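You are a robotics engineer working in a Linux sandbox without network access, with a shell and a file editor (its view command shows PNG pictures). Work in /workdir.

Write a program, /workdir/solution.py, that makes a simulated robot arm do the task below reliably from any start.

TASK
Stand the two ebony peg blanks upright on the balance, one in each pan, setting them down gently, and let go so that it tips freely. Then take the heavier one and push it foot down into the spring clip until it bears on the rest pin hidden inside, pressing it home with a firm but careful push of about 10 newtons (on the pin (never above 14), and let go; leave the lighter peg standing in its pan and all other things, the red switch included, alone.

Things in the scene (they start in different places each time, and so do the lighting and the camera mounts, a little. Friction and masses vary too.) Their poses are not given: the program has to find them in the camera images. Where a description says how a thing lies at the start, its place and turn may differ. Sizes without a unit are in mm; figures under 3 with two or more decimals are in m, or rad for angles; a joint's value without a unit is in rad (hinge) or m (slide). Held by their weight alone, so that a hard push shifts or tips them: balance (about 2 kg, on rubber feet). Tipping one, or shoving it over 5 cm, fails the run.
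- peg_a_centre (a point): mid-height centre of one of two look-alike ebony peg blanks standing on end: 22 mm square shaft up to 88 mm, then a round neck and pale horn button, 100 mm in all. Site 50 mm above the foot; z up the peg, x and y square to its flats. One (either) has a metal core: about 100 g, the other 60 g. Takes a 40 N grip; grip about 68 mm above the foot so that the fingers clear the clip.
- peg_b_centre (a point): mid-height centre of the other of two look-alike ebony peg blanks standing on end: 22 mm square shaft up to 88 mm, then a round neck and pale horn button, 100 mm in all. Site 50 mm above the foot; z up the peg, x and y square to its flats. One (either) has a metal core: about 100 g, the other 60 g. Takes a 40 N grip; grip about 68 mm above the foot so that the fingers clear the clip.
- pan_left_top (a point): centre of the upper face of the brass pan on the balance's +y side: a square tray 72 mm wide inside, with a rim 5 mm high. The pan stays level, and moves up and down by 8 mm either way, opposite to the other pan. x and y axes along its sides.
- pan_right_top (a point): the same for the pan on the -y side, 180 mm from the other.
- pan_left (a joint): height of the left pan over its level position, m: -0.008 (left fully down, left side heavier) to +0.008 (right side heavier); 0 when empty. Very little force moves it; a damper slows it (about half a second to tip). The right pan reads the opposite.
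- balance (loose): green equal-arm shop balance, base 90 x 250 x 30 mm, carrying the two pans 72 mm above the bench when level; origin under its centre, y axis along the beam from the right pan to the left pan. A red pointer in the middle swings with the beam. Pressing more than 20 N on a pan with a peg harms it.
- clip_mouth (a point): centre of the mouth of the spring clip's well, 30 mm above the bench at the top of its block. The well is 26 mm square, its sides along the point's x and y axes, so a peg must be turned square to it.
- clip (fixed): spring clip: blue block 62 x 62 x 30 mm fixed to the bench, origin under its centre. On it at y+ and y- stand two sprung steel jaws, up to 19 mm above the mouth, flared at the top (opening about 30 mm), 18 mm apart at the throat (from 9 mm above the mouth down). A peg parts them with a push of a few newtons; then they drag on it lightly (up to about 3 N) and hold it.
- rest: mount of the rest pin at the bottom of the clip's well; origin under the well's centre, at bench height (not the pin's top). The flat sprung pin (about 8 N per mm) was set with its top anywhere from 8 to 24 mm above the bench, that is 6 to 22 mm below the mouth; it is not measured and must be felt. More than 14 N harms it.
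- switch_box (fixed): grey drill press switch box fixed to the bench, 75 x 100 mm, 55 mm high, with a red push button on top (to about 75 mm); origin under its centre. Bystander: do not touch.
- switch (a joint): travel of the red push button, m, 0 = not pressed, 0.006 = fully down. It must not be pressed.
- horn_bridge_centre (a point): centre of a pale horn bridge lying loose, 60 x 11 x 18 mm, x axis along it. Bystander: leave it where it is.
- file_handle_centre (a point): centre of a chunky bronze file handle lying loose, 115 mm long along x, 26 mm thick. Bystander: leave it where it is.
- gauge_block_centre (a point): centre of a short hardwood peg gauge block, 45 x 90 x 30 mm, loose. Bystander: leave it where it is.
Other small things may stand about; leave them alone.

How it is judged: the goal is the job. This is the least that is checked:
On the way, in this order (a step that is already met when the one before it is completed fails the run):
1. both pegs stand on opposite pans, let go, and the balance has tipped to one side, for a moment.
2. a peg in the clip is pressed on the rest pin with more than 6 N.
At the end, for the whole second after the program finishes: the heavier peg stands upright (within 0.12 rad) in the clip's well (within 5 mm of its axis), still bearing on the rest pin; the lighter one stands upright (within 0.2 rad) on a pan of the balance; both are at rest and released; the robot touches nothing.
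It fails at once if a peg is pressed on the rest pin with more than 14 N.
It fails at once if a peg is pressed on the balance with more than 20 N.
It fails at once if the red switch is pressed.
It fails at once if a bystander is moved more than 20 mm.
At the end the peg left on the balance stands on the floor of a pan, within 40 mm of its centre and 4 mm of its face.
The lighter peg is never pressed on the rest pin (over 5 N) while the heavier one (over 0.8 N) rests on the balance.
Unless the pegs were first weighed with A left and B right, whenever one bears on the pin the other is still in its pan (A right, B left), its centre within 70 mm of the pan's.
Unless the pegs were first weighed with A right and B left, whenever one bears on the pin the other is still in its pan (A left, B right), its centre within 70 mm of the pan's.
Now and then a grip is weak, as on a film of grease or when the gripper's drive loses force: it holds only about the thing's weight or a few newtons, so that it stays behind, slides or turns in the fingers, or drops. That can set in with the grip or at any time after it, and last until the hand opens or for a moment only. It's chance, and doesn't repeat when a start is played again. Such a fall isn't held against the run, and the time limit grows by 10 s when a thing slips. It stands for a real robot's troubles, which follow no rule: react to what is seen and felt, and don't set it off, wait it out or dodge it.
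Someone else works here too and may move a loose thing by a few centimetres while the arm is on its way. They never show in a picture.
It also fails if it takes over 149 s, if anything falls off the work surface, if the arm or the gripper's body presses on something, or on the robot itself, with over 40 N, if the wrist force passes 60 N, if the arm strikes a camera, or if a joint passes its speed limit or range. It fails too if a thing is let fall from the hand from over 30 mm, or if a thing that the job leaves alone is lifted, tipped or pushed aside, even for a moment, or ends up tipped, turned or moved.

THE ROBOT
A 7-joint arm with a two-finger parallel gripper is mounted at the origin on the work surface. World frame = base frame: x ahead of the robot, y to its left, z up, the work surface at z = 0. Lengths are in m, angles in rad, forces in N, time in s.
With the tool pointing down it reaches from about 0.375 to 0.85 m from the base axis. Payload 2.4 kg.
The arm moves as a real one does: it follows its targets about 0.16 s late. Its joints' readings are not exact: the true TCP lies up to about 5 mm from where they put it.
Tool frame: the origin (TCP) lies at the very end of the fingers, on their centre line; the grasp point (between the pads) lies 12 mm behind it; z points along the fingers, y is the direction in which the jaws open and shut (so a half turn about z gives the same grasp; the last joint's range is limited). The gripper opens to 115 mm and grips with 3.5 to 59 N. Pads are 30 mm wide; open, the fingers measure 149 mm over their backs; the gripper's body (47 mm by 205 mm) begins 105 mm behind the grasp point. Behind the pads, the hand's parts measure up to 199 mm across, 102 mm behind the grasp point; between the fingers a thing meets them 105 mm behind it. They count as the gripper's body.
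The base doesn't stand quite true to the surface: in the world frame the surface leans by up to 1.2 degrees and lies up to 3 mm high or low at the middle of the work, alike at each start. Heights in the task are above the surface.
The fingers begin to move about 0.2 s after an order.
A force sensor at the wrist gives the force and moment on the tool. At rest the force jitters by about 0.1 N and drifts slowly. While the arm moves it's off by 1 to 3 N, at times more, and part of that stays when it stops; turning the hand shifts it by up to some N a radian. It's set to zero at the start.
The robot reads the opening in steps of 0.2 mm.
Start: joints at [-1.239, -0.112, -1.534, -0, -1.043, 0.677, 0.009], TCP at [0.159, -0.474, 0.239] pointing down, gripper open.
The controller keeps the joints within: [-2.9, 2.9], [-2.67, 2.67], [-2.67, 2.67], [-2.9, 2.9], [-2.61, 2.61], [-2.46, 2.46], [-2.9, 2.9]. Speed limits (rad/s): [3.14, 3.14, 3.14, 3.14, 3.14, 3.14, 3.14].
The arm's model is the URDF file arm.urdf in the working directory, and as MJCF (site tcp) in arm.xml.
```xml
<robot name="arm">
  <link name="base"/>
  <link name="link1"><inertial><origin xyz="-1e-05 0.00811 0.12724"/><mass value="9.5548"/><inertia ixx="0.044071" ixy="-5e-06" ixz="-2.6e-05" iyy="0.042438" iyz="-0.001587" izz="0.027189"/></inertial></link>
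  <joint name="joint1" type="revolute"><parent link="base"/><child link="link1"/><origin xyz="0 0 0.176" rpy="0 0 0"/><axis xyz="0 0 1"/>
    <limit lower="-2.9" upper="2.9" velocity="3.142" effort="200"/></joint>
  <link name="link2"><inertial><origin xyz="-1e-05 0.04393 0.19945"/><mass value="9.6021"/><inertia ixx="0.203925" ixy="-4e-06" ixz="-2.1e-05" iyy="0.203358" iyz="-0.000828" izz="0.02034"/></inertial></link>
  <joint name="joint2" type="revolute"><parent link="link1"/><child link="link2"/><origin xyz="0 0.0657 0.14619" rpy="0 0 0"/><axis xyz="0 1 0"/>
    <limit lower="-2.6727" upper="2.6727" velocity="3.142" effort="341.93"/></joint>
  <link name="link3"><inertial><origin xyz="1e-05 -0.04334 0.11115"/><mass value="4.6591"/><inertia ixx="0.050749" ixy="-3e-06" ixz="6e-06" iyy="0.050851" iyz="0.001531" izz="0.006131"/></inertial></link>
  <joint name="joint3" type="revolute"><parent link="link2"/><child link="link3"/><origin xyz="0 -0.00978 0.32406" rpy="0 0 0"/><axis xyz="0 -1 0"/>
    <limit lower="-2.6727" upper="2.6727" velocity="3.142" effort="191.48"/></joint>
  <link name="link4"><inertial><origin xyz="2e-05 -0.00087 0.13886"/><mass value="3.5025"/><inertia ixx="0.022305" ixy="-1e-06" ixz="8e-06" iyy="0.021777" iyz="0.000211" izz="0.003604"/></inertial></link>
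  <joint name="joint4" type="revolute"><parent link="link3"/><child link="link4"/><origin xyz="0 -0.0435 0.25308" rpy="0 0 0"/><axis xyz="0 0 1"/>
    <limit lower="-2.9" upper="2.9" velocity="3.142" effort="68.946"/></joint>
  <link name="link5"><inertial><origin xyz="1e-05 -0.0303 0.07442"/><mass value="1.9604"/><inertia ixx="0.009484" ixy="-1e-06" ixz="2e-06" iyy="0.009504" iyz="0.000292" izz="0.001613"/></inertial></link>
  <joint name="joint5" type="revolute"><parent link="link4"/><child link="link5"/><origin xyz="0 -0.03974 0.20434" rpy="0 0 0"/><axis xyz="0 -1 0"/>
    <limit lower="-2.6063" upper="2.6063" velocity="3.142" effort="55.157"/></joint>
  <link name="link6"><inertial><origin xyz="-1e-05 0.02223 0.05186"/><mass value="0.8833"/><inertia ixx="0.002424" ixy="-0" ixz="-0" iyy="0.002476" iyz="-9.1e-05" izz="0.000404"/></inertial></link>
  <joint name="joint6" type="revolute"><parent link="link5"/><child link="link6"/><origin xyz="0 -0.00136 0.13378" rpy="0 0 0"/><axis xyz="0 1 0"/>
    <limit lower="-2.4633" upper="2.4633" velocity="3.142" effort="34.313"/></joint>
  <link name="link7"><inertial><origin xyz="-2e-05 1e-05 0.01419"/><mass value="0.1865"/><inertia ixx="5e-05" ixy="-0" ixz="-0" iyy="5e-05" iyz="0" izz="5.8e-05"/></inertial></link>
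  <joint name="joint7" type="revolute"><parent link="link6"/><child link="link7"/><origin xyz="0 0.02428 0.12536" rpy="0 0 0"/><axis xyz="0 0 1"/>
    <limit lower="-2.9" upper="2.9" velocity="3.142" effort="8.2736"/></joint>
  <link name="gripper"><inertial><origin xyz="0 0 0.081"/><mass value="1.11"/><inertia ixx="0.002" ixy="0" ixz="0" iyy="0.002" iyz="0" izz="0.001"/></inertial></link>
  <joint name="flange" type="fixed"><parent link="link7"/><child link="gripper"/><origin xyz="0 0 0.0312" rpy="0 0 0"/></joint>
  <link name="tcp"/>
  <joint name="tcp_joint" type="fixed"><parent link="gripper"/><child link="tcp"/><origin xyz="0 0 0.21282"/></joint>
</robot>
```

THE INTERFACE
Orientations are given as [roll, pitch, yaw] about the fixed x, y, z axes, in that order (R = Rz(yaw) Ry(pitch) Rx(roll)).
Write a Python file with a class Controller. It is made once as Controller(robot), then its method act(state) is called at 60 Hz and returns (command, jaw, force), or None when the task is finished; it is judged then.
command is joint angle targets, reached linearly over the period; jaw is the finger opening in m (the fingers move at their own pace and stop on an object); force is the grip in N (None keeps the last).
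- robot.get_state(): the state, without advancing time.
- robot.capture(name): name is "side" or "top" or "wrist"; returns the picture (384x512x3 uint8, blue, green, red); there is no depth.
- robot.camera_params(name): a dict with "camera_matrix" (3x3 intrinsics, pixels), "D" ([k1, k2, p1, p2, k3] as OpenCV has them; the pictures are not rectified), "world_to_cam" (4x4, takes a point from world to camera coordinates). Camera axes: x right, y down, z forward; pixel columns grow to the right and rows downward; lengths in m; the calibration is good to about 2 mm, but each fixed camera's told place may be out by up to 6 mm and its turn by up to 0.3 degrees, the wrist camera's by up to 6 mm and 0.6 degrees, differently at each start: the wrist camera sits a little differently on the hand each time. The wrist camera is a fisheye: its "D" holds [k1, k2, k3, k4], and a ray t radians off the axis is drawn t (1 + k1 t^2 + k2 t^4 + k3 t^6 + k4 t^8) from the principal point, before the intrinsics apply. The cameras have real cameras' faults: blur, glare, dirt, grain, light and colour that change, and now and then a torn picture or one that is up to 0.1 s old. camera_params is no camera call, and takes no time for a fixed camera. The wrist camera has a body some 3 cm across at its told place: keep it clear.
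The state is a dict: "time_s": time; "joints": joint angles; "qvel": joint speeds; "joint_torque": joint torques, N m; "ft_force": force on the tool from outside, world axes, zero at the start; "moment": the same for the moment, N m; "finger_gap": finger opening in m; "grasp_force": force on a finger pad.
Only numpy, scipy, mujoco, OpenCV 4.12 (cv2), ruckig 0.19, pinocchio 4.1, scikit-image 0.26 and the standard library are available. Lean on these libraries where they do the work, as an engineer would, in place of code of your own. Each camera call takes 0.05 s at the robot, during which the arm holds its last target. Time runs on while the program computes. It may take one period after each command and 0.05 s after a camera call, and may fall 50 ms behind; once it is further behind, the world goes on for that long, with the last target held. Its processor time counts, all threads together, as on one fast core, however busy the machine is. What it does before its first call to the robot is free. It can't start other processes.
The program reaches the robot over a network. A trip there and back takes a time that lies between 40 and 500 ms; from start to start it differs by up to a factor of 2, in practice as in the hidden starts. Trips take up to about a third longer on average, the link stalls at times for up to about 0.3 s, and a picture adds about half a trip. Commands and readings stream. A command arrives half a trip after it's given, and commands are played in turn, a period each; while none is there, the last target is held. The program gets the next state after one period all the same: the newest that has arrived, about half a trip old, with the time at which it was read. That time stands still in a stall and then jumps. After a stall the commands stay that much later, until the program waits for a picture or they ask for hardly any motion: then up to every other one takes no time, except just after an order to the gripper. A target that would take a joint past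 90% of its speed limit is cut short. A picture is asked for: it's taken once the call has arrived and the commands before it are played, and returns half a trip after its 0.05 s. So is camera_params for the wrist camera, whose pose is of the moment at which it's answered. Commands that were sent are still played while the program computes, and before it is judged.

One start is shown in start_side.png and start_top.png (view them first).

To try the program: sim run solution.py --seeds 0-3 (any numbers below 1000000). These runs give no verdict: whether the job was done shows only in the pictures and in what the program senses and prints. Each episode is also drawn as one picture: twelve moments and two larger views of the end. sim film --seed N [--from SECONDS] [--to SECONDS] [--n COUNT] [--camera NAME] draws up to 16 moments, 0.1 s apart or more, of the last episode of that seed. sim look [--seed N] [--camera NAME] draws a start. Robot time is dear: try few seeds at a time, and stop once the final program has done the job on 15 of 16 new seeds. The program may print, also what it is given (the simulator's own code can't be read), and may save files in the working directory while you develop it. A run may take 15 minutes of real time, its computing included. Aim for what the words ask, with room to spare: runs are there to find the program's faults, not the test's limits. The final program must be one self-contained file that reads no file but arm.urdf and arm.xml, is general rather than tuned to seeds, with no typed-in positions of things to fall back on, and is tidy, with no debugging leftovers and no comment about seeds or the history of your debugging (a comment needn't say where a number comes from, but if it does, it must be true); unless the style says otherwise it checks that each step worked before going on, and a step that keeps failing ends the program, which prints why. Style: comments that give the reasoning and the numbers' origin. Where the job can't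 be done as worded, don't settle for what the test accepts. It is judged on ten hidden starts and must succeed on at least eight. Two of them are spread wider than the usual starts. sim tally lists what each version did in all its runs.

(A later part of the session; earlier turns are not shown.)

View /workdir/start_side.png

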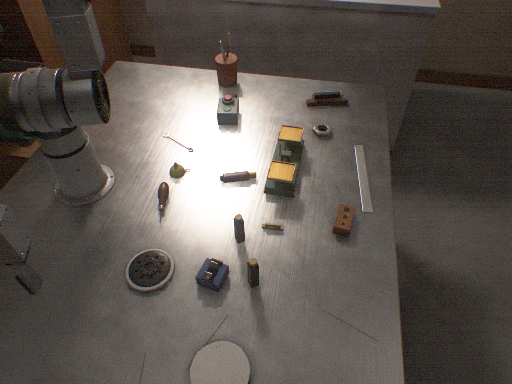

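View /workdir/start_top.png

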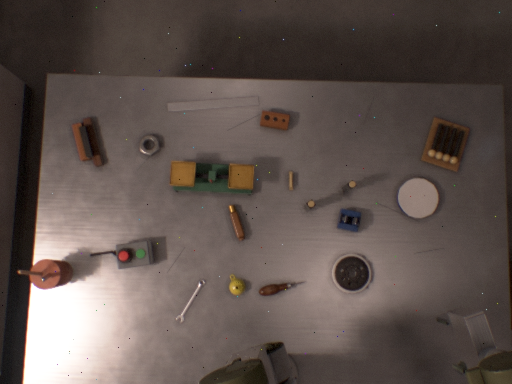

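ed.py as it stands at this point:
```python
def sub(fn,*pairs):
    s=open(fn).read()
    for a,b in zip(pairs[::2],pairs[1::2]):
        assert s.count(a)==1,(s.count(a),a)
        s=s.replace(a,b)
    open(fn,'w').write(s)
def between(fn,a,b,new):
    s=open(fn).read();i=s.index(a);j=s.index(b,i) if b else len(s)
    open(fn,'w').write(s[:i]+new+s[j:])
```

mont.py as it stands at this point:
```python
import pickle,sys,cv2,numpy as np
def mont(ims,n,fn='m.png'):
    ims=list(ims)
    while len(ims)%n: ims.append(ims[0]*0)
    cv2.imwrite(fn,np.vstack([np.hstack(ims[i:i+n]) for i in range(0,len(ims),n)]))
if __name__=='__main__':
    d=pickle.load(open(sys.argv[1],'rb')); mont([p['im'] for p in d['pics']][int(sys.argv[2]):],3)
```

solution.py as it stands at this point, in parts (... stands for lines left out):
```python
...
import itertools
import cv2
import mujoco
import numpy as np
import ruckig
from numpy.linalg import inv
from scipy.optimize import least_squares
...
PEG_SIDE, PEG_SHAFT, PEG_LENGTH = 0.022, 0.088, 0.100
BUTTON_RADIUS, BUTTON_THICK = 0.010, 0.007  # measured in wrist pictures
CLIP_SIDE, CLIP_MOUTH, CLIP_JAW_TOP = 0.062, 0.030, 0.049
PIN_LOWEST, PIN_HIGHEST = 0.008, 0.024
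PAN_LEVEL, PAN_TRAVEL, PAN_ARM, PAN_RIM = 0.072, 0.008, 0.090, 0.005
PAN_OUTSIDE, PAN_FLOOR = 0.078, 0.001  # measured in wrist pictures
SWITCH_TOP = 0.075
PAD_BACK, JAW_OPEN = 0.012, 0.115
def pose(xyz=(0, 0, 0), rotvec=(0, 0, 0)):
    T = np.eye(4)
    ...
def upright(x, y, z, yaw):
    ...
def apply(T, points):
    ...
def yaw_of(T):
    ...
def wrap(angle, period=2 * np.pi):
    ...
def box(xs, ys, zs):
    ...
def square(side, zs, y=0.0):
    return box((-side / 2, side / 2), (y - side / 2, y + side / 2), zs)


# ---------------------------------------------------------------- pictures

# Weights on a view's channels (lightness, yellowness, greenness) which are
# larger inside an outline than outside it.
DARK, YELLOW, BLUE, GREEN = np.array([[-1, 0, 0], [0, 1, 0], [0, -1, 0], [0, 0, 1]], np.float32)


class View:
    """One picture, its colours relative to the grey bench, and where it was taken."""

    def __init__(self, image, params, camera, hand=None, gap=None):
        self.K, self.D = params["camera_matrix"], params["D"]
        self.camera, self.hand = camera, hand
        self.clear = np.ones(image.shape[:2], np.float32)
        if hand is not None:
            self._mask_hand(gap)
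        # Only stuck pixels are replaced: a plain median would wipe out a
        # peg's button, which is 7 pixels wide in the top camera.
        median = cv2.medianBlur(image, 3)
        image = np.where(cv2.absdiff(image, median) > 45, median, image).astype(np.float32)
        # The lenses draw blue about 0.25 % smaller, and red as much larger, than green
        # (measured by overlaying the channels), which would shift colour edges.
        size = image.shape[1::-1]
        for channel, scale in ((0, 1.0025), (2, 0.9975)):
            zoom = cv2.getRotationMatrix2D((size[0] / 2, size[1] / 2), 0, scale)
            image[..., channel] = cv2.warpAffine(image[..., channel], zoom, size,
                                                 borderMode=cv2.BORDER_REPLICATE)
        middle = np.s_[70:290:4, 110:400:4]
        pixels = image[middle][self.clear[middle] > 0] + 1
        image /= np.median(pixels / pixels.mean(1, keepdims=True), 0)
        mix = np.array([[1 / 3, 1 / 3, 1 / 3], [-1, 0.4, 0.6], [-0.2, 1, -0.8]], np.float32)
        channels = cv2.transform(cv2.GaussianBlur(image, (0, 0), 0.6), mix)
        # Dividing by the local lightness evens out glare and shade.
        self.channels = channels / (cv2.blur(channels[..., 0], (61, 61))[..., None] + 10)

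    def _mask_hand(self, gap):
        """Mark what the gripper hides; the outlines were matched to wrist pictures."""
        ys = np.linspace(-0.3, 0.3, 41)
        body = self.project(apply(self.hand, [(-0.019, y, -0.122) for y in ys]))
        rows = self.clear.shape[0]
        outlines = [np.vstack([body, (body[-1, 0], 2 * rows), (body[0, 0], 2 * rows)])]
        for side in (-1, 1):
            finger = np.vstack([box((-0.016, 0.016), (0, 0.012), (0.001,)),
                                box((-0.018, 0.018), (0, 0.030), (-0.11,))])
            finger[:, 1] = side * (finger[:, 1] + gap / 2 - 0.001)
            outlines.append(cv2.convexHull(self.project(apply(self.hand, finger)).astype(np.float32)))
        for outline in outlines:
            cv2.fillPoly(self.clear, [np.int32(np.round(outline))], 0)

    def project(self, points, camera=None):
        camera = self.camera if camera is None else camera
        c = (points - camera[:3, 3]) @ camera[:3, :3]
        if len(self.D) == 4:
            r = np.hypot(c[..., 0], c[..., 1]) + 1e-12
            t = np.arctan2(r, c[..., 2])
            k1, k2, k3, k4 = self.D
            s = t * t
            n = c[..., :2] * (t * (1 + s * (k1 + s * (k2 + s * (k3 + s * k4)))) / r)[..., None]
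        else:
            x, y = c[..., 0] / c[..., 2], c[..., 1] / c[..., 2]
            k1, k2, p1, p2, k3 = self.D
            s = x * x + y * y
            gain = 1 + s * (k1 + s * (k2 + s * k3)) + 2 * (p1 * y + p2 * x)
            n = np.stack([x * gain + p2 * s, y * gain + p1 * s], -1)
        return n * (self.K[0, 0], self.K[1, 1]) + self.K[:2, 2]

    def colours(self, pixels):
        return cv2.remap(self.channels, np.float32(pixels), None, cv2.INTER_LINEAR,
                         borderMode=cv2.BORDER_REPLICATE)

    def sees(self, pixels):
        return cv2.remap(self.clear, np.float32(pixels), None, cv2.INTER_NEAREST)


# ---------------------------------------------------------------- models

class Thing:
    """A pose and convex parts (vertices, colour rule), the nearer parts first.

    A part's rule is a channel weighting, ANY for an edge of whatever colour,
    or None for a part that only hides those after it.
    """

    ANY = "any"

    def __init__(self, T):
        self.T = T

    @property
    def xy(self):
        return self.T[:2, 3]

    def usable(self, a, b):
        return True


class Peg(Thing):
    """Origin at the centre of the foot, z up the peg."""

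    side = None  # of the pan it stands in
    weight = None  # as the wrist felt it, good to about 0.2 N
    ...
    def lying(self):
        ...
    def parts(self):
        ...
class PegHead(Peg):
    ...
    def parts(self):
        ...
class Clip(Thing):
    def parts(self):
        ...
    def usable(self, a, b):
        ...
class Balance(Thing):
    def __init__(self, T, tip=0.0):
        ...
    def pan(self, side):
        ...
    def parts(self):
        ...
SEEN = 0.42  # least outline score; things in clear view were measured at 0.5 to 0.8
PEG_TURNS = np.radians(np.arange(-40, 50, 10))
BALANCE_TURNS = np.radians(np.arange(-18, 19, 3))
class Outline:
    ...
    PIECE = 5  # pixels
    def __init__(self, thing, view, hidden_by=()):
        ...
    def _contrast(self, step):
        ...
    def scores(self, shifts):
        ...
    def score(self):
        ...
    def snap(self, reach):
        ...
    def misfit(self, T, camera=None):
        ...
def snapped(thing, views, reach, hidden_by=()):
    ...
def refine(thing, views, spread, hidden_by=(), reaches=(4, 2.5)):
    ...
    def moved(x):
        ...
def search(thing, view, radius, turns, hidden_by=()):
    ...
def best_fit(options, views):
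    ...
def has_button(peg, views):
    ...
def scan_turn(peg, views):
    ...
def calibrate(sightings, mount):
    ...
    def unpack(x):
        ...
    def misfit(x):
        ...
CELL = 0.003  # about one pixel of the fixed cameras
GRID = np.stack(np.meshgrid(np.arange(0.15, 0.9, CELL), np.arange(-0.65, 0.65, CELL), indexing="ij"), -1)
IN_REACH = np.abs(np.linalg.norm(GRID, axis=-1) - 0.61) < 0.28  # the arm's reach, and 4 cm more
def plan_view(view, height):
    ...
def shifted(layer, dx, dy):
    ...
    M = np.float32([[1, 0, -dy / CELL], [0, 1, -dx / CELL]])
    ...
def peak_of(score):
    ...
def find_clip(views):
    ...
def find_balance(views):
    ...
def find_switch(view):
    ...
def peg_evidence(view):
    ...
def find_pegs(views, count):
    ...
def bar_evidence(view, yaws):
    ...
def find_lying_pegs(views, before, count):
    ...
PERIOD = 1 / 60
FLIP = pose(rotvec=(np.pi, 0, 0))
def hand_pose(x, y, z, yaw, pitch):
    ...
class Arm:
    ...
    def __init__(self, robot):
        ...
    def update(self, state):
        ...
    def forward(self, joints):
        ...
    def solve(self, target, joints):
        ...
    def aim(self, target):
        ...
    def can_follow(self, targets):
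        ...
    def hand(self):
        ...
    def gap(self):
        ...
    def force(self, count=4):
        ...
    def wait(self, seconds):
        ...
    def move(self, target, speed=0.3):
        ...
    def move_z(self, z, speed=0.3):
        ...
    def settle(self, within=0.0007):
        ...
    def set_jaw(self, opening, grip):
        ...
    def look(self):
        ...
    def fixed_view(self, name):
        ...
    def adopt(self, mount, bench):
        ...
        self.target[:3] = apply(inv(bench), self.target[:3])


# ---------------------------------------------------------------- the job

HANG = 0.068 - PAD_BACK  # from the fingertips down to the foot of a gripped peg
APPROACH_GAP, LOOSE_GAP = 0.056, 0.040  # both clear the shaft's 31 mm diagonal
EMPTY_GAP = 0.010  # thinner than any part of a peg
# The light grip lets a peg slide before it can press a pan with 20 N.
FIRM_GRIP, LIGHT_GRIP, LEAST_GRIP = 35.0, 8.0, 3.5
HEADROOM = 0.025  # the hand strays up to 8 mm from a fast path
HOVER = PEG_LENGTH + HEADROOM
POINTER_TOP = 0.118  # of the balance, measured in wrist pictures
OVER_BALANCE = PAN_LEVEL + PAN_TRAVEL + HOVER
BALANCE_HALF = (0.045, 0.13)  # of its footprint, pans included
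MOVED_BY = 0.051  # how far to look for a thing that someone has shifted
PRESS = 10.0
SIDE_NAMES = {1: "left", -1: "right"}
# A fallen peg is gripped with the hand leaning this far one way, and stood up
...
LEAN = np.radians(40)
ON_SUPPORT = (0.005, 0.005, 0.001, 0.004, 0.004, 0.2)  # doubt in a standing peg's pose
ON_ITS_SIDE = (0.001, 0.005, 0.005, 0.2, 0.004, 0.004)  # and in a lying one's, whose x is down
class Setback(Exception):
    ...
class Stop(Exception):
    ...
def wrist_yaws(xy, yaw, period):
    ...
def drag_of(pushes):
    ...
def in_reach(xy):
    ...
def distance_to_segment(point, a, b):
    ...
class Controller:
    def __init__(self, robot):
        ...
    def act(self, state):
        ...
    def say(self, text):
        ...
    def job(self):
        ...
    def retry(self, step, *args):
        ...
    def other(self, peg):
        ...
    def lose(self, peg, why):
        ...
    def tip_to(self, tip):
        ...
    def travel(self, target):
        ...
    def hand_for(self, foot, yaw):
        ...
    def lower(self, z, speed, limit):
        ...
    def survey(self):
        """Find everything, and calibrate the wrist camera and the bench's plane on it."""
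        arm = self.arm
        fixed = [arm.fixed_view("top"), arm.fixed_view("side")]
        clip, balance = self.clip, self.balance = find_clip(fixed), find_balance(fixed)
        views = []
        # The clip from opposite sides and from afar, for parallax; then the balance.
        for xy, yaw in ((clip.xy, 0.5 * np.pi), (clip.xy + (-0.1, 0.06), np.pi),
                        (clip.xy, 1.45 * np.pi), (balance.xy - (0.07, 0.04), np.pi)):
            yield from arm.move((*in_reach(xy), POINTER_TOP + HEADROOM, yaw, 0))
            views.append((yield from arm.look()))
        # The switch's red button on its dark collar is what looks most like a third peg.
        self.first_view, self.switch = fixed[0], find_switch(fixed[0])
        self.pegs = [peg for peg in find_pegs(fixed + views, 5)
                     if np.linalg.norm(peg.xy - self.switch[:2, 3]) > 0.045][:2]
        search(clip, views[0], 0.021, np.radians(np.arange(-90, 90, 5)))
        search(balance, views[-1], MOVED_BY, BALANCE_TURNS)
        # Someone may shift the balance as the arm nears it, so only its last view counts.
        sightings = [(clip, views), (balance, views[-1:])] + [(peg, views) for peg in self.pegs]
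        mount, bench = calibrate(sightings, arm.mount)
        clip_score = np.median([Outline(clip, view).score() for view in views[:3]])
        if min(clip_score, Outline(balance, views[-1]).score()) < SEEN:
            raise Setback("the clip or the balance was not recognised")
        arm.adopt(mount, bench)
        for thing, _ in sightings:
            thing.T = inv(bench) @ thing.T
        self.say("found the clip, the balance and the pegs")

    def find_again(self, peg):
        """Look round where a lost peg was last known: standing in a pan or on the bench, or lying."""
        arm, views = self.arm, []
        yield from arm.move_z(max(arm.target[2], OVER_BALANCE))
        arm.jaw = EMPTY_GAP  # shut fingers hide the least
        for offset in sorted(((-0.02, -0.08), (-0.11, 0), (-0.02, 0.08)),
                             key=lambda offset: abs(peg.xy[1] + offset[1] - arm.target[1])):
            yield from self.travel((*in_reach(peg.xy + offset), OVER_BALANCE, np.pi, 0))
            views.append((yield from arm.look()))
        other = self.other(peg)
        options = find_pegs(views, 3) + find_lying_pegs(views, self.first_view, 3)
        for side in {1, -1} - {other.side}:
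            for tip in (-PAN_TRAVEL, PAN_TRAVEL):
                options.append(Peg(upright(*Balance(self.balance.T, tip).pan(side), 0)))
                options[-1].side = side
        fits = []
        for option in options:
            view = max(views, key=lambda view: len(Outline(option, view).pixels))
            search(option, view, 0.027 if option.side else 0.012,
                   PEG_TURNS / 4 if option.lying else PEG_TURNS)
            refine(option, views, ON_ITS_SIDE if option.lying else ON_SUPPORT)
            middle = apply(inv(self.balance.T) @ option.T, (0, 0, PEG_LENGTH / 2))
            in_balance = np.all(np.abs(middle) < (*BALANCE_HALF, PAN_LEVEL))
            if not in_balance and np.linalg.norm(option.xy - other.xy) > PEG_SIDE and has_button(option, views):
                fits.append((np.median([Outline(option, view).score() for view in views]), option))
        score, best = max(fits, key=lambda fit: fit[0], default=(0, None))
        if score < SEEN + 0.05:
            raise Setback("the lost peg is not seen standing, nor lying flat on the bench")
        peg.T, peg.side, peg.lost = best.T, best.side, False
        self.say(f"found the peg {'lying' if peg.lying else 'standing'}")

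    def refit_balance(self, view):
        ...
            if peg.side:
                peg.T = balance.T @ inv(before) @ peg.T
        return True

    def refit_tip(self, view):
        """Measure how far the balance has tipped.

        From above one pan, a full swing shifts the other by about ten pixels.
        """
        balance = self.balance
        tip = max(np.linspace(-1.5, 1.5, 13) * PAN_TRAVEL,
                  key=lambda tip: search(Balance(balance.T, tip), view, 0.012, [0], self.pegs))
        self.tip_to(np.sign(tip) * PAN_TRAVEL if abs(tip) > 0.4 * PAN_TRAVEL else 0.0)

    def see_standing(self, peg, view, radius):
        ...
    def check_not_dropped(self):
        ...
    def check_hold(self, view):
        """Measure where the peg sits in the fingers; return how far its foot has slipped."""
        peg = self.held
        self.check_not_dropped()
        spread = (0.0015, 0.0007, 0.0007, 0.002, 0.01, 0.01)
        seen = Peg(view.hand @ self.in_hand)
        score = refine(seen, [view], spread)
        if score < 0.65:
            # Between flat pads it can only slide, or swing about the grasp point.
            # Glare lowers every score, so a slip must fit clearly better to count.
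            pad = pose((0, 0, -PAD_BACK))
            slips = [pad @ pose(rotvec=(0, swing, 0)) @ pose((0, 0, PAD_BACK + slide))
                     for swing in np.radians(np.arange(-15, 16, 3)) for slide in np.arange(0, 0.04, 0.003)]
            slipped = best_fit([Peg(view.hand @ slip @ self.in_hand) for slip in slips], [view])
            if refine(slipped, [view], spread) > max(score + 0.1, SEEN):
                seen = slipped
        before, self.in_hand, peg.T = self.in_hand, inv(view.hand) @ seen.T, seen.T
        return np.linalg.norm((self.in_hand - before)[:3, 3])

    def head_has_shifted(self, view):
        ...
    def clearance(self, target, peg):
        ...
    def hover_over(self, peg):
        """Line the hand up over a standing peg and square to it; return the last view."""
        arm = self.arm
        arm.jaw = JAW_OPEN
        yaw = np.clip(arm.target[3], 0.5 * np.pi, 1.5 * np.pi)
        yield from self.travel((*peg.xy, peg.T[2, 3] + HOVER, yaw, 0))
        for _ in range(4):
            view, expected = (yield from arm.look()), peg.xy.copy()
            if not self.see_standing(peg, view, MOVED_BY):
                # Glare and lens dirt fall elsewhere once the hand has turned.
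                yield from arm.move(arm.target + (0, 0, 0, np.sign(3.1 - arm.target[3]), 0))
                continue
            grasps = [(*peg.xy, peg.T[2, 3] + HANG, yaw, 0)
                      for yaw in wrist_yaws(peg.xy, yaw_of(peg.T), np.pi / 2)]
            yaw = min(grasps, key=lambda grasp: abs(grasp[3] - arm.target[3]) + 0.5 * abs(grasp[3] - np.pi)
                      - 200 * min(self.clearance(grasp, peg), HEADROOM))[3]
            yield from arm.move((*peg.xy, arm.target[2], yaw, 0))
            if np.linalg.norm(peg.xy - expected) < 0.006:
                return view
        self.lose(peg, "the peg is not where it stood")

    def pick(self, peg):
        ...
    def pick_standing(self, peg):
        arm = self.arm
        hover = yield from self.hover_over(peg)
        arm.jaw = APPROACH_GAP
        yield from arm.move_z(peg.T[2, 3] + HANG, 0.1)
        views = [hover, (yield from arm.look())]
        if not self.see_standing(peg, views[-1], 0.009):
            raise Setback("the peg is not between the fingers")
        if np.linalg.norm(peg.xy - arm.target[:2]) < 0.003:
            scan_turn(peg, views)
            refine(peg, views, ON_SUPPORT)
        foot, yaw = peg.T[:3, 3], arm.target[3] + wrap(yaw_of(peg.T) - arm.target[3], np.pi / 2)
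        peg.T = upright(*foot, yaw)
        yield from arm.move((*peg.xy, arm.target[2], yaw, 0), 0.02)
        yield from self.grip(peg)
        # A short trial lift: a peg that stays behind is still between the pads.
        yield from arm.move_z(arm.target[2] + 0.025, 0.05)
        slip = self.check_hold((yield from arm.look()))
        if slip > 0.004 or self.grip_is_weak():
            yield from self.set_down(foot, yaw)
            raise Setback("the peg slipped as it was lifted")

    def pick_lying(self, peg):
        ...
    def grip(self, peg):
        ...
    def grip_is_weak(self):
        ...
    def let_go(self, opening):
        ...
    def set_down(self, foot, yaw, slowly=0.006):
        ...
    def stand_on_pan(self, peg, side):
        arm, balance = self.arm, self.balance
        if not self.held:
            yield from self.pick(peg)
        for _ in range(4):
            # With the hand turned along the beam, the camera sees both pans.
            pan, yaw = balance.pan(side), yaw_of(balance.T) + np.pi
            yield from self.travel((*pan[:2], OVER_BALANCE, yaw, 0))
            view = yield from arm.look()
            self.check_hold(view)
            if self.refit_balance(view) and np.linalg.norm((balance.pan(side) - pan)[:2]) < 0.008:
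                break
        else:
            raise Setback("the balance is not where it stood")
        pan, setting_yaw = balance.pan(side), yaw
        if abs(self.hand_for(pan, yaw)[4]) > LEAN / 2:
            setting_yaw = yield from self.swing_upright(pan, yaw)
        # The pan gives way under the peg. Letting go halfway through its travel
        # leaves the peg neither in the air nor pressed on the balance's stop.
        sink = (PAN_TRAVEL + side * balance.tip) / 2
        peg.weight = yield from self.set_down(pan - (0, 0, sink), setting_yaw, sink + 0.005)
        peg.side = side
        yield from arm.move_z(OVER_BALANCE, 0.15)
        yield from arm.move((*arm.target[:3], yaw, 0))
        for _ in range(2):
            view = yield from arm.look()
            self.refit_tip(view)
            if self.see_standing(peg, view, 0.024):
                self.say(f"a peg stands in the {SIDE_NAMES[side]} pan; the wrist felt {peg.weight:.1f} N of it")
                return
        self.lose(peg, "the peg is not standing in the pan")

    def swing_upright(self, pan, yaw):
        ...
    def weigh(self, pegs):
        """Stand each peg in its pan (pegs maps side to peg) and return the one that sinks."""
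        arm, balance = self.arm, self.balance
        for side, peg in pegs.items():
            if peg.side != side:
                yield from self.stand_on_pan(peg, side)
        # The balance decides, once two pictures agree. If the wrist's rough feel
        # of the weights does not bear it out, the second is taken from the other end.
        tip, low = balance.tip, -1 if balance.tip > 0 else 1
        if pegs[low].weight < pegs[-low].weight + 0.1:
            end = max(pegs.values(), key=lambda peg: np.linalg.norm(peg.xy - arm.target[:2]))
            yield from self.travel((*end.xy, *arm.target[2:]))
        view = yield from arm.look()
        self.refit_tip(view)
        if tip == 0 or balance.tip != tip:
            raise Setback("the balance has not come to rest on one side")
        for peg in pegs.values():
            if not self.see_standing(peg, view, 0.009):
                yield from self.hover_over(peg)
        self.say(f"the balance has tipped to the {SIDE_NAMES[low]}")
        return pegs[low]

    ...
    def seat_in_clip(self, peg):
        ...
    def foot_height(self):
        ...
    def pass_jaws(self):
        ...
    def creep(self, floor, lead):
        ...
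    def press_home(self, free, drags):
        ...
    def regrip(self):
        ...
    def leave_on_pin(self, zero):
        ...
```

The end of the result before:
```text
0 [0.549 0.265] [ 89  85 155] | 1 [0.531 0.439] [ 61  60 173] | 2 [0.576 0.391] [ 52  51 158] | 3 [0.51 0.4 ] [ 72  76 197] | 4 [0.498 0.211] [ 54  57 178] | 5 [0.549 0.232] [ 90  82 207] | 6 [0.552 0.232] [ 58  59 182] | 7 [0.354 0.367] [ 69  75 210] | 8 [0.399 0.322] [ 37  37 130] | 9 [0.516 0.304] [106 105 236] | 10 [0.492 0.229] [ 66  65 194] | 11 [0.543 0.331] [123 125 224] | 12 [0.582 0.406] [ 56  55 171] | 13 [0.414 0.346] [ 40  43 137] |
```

```bash
cd /workdir; python3 - <<'E'
from ed import *
sub('vis.py','weight = None  #','weight = 0.0  #')
sub('ctl.py','''        arm.adopt(mount, bench)
''','''        for view in views[:3]:
            alone = Clip(clip.T)
            refine(alone, [view], (0.003, 0.003, 0, 0, 0, 0.02))
            if np.linalg.norm(alone.xy - clip.xy) > 0.0015:  # the well leaves 2 mm each side
                raise Setback("the wrist pictures disagree on the clip's place")
        arm.adopt(mount, bench)
''','''                     for swing in np.radians(np.arange(-15, 16, 3)) for slide in np.arange(0, 0.04, 0.003)]''',
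'''                     for swing in np.radians(np.arange(-15, 16, 3))
                     for slide in np.arange(-0.012, 0.04, 0.003)]''',
'''# The light grip lets a peg slide before it can press a pan with 20 N.
''','''# The pads were measured to hold about twice the grip, so the light grip lets a
# peg slide before it can press a pan with 20 N.
''','''(*end.xy, *arm.target[2:])''','''(*end.xy, OVER_BALANCE, yaw_of(balance.T) + np.pi, 0)''',
'''        hover = yield from self.hover_over(peg)
        arm.jaw = APPROACH_GAP
''','''        hover = yield from self.hover_over(peg)
''','''HEADROOM))[3]
''','''HEADROOM))[3]
            arm.jaw = APPROACH_GAP
''','''            grasps = [''','''            # Of the four ways round, room for the fingers comes first, then least turning.
            grasps = [''',
'''            if not in_balance and np.linalg.norm(option.xy - other.xy) > PEG_SIDE and has_button(option, views):''',
'''            is_other = np.linalg.norm(option.xy - other.xy) < PEG_SIDE
            if not in_balance and not is_other and has_button(option, views):''',
'''pan; the wrist felt {peg.weight:.1f} N of it''','''pan (felt as {peg.weight:.1f} N)''')
E
cat vis.py ctl.py > solution.py; python3 -c "import solution"; sim run solution.py --seeds 100-103
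```

```text
seed 100: ran (96.24 s, 2.48 s of it while the program computed)
  peaks (forces smoothed over 0.04 s; joint_speed as a share of its limit): {'wrist_N': 10.29, 'joint_speed': 0.62}
  printed:
      13.0 s  found the clip, the balance and the pegs
      33.5 s  a peg stands in the left pan (felt as 0.9 N)
      53.2 s  a peg stands in the right pan (felt as 0.8 N)
      55.5 s  the balance has tipped to the right
      87.2 s  pressed the pin with 10.3 N, 11 mm over the bench
      94.8 s  done
seed 101: ran (99.22 s, 2.51 s of it while the program computed)
  peaks (forces smoothed over 0.04 s; joint_speed as a share of its limit): {'wrist_N': 9.15, 'joint_speed': 0.62}
  printed:
      12.3 s  found the clip, the balance and the pegs
      31.8 s  a peg stands in the left pan (felt as 0.5 N)
      45.5 s  setback: the peg slipped as it was lifted
      63.4 s  a peg stands in the right pan (felt as 0.9 N)
      64.0 s  the balance has tipped to the right
      90.7 s  pressed the pin with 9.8 N, 16 mm over the bench
      97.7 s  done
seed 102: ran (87.0 s, 2.53 s of it while the program computed)
  peaks (forces smoothed over 0.04 s; joint_speed as a share of its limit): {'wrist_N': 9.11, 'joint_speed': 0.63}; upsets: ['balance was moved 26 mm at 10.9 s']
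  printed:
      12.5 s  found the clip, the balance and the pegs
      32.4 s  a peg stands in the left pan (felt as 0.7 N)
      51.6 s  a peg stands in the right pan (felt as 0.9 N)
      52.3 s  the balance has tipped to the right
      78.4 s  pressed the pin with 9.8 N, 17 mm over the bench
      85.5 s  done
seed 103: ran (98.43 s, 2.27 s of it while the program computed)
  peaks (forces smoothed over 0.04 s; joint_speed as a share of its limit): {'wrist_N': 9.83, 'joint_speed': 0.61}; upsets: ['balance was moved 18 mm at 12.0 s']
  printed:
      13.6 s  found the clip, the balance and the pegs
      34.2 s  a peg stands in the left pan (felt as 0.9 N)
      54.8 s  a peg stands in the right pan (felt as 1.8 N)
      55.5 s  the balance has tipped to the right
      82.5 s  pressed the pin with 10.4 N, 22 mm over the bench
      96.9 s  done
seed 100 drawn, picture: /workdir/pics/film_32_100.png
seed 101 drawn, picture: /workdir/pics/film_32_101.png
seed 102 drawn, picture: /workdir/pics/film_32_102.png
seed 103 drawn, picture: /workdir/pics/film_32_103.png
4 run
```

```bash
cd /workdir; sim film --seed 100 --from 47 --to 53 --n 4 --camera side; python3 -c "
import cv2,glob,os
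from mont import mont
mont([cv2.imread(f'pics/film_32_{s}.png')[675:] for s in range(100,104)],1)
f=max(glob.glob('pics/part*_100.png'),key=os.path.getmtime);im=cv2.imread(f);print(im.shape);cv2.imwrite('m2.png',cv2.resize(im,None,fx=1.6,fy=1.6,interpolation=cv2.INTER_CUBIC))"
```

View /workdir/m.png

View /workdir/m2.png

```text
picture: /workdir/pics/part_1_100.png
(900, 1200, 3)
```

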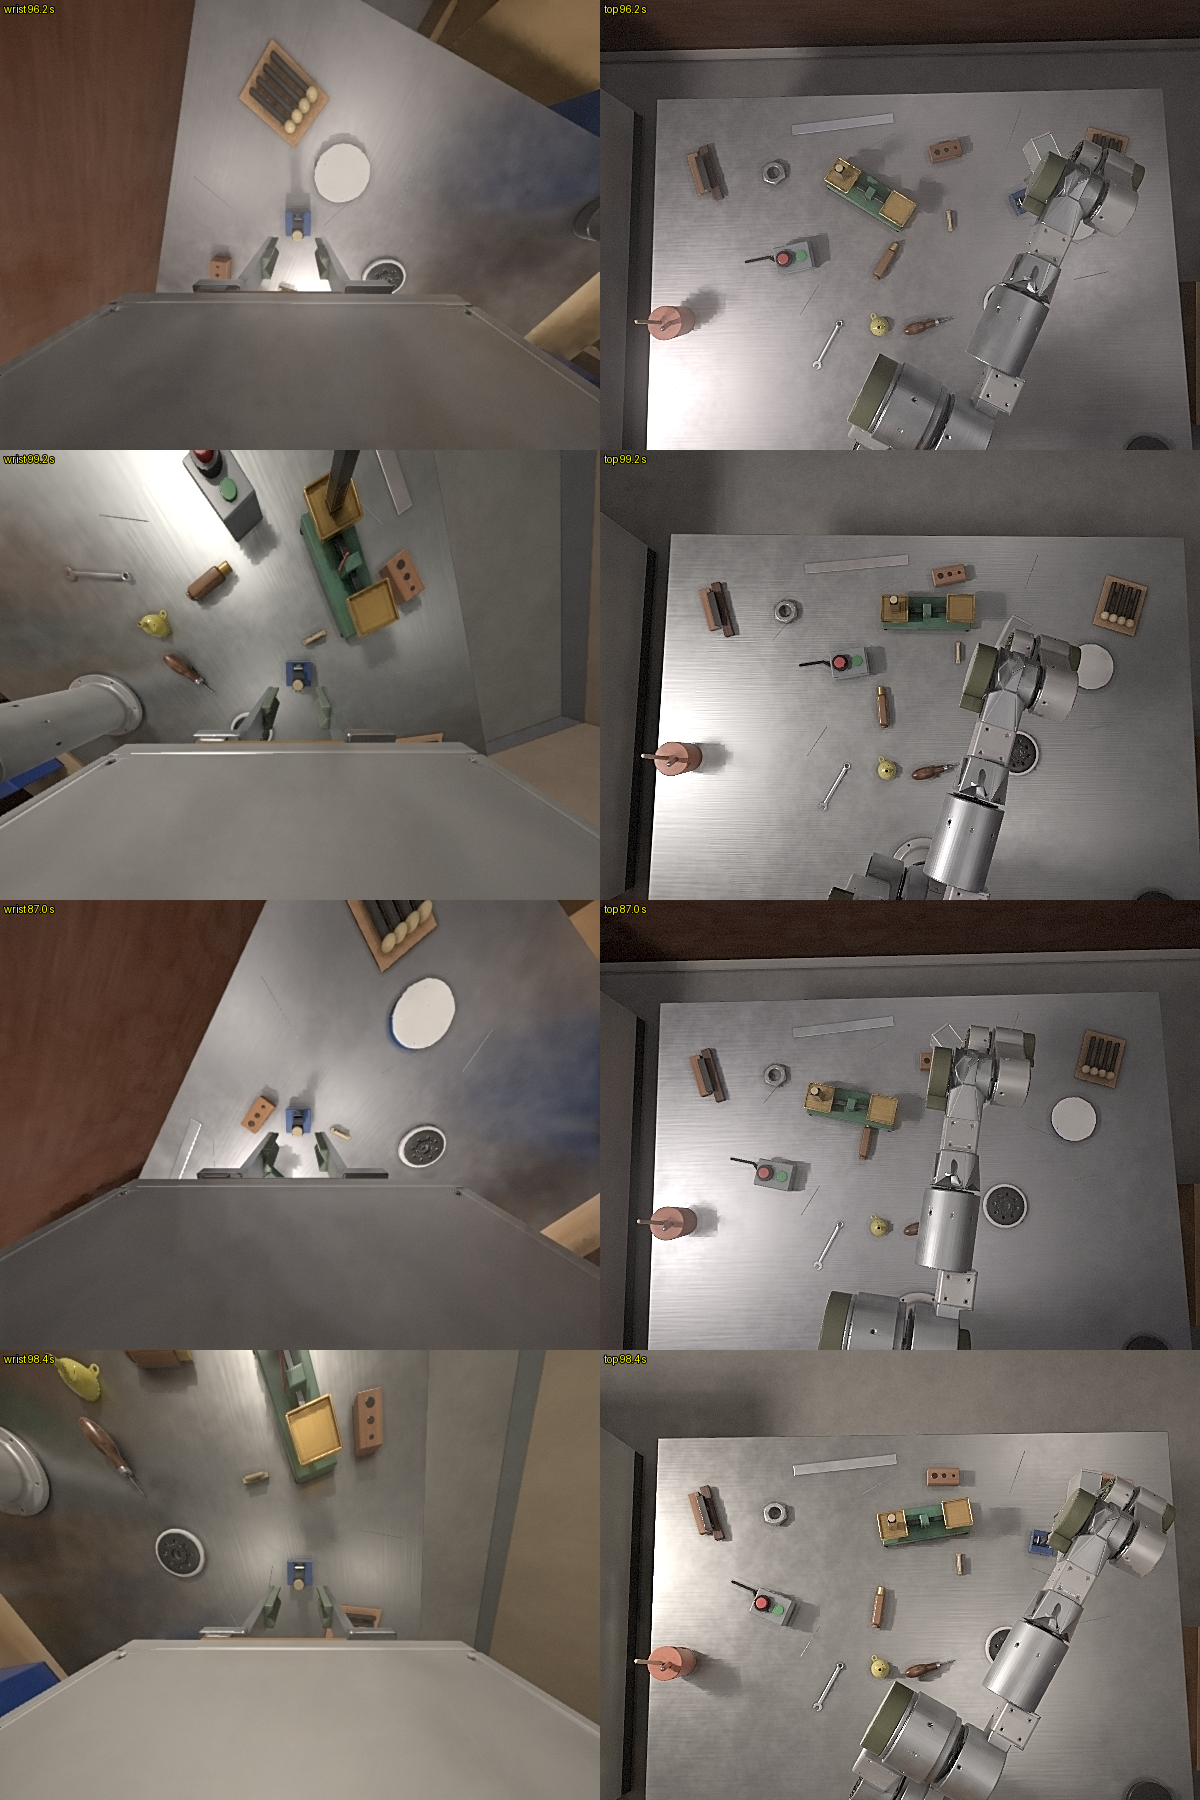

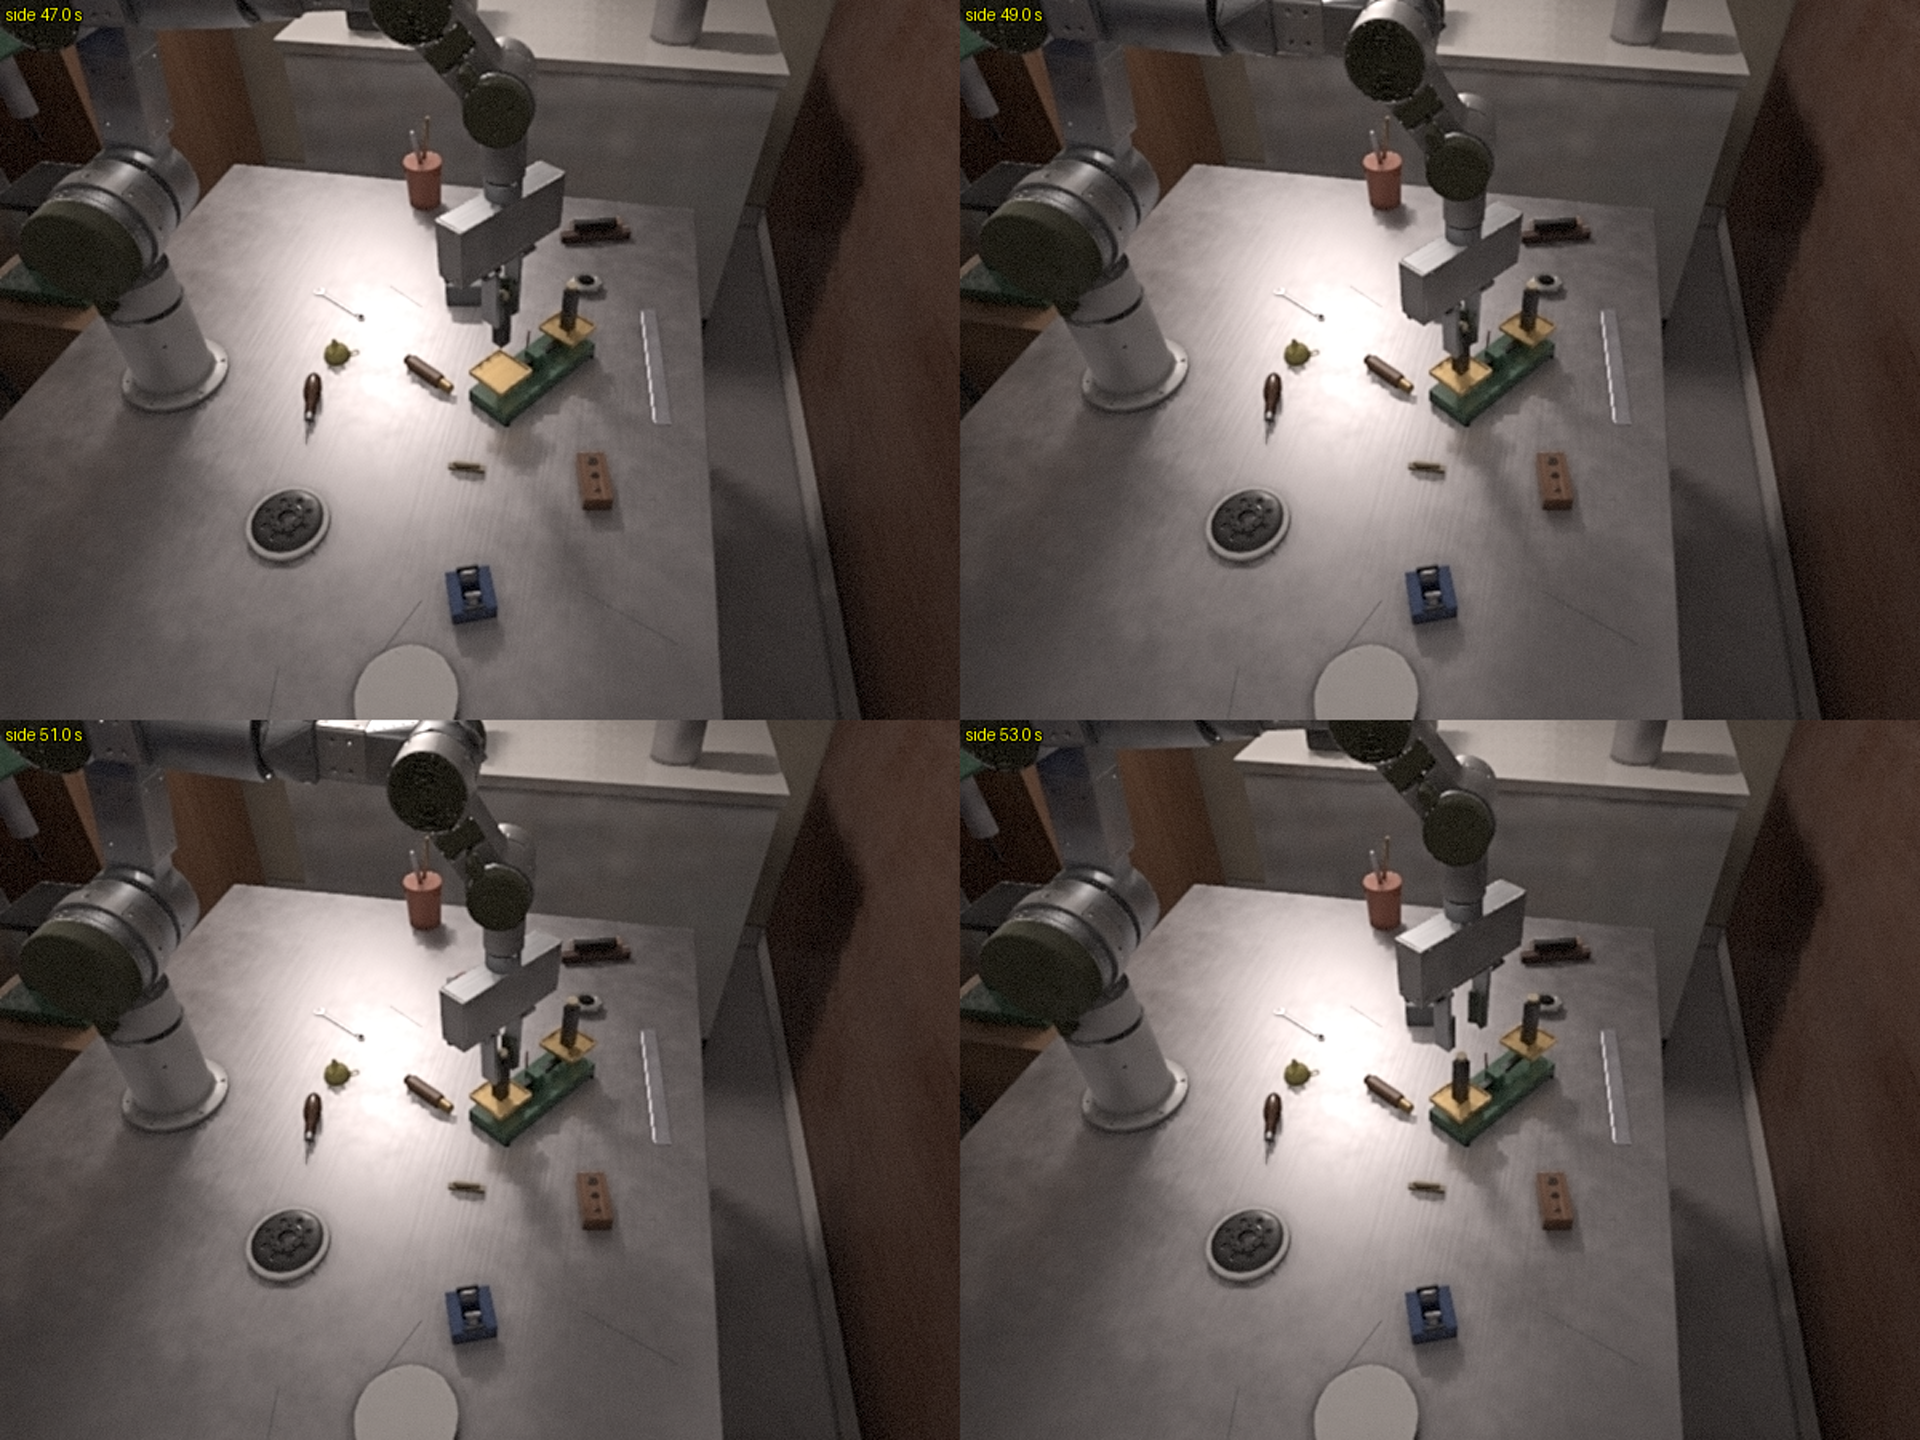

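```bash
cd /workdir; cp solution.py prev.py; python3 - <<'E'
from ed import *
sub('vis.py','# as the wrist felt it, good to about 0.2 N','# as the wrist felt it, which is too rough to decide on')
sub('ctl.py','about ten pixels','about five pixels','# thinner than any part of a peg','# under half the shaft: the fingers have shut on nothing',
"# The switch's red button on its dark collar is what looks most like a third peg.","# The switch, with its buttons on a grey box, is what looks most like a third peg.",
'# of the balance, measured in wrist pictures','# of the balance, estimated from wrist pictures')
E
cat vis.py ctl.py > solution.py; diff prev.py solution.py; sim run solution.py --seeds 104-109
```

```text
161c161
<     weight = 0.0  # as the wrist felt it, good to about 0.2 N
---
>     weight = 0.0  # as the wrist felt it, which is too rough to decide on
645c645
< EMPTY_GAP = 0.010  # thinner than any part of a peg
---
> EMPTY_GAP = 0.010  # under half the shaft: the fingers have shut on nothing
651c651
< POINTER_TOP = 0.118  # of the balance, measured in wrist pictures
---
> POINTER_TOP = 0.118  # of the balance, estimated from wrist pictures
797c797
<         # The switch's red button on its dark collar is what looks most like a third peg.
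---
>         # The switch, with its buttons on a grey box, is what looks most like a third peg.
866c866
<         From above one pan, a full swing shifts the other by about ten pixels.
---
>         From above one pan, a full swing shifts the other by about five pixels.
seed 104: ran (99.3 s, 2.34 s of it while the program computed)
  peaks (forces smoothed over 0.04 s; joint_speed as a share of its limit): {'wrist_N': 10.53, 'joint_speed': 0.65}
  printed:
      13.6 s  found the clip, the balance and the pegs
      34.4 s  a peg stands in the left pan (felt as 0.5 N)
      55.2 s  a peg stands in the right pan (felt as 1.1 N)
      55.9 s  the balance has tipped to the right
      86.9 s  pressed the pin with 10.9 N, 10 mm over the bench
      97.8 s  done
seed 105: ran (95.5 s, 2.38 s of it while the program computed)
  peaks (forces smoothed over 0.04 s; joint_speed as a share of its limit): {'wrist_N': 9.51, 'joint_speed': 0.58}; upsets: ['balance was moved 29 mm at 11.4 s']
  printed:
      13.0 s  found the clip, the balance and the pegs
      33.3 s  a peg stands in the left pan (felt as 1.3 N)
      53.2 s  a peg stands in the right pan (felt as 1.1 N)
      53.9 s  the balance has tipped to the left
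      60.9 s  the grip is weak; taking a new one
      86.7 s  pressed the pin with 9.8 N, 13 mm over the bench
      94.0 s  done
seed 106: ran (98.01 s, 2.54 s of it while the program computed)
  peaks (forces smoothed over 0.04 s; joint_speed as a share of its limit): {'wrist_N': 10.18, 'joint_speed': 0.68}
  printed:
      13.4 s  found the clip, the balance and the pegs
      34.3 s  a peg stands in the left pan (felt as 0.7 N)
      54.9 s  a peg stands in the right pan (felt as 0.7 N)
      57.3 s  the balance has tipped to the right
      88.4 s  pressed the pin with 10.5 N, 13 mm over the bench
      96.5 s  done
seed 107: ran (91.52 s, 2.47 s of it while the program computed)
  peaks (forces smoothed over 0.04 s; joint_speed as a share of its limit): {'wrist_N': 9.47, 'joint_speed': 0.56}
  printed:
      12.3 s  found the clip, the balance and the pegs
      31.9 s  a peg stands in the left pan (felt as 1.0 N)
      51.1 s  a peg stands in the right pan (felt as 0.9 N)
      53.4 s  the balance has tipped to the right
      82.7 s  pressed the pin with 9.7 N, 11 mm over the bench
      90.1 s  done
seed 108: ran (98.4 s, 2.49 s of it while the program computed)
  peaks (forces smoothed over 0.04 s; joint_speed as a share of its limit): {'wrist_N': 9.5, 'joint_speed': 0.57}; upsets: ['balance was moved 27 mm at 11.7 s']
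  printed:
      13.2 s  found the clip, the balance and the pegs
      33.8 s  a peg stands in the left pan (felt as 1.2 N)
      53.4 s  a peg stands in the right pan (felt as 0.7 N)
      54.1 s  the balance has tipped to the left
      87.9 s  pressed the pin with 10.0 N, 13 mm over the bench
      96.9 s  done
seed 109: ran (102.92 s, 2.25 s of it while the program computed)
  peaks (forces smoothed over 0.04 s; joint_speed as a share of its limit): {'wrist_N': 8.78, 'joint_speed': 0.69}
  printed:
      14.2 s  found the clip, the balance and the pegs
      35.6 s  a peg stands in the left pan (felt as 0.1 N)
      58.6 s  a peg stands in the right pan (felt as 0.8 N)
      59.5 s  the balance has tipped to the right
      91.8 s  pressed the pin with 9.3 N, 9 mm over the bench
     101.3 s  done
seed 104 drawn, picture: /workdir/pics/film_38_104.png
seed 105 drawn, picture: /workdir/pics/film_38_105.png
seed 106 drawn, picture: /workdir/pics/film_38_106.png
seed 107 drawn, picture: /workdir/pics/film_38_107.png
seed 108 drawn, picture: /workdir/pics/film_38_108.png
seed 109 drawn, picture: /workdir/pics/film_38_109.png
6 run
```

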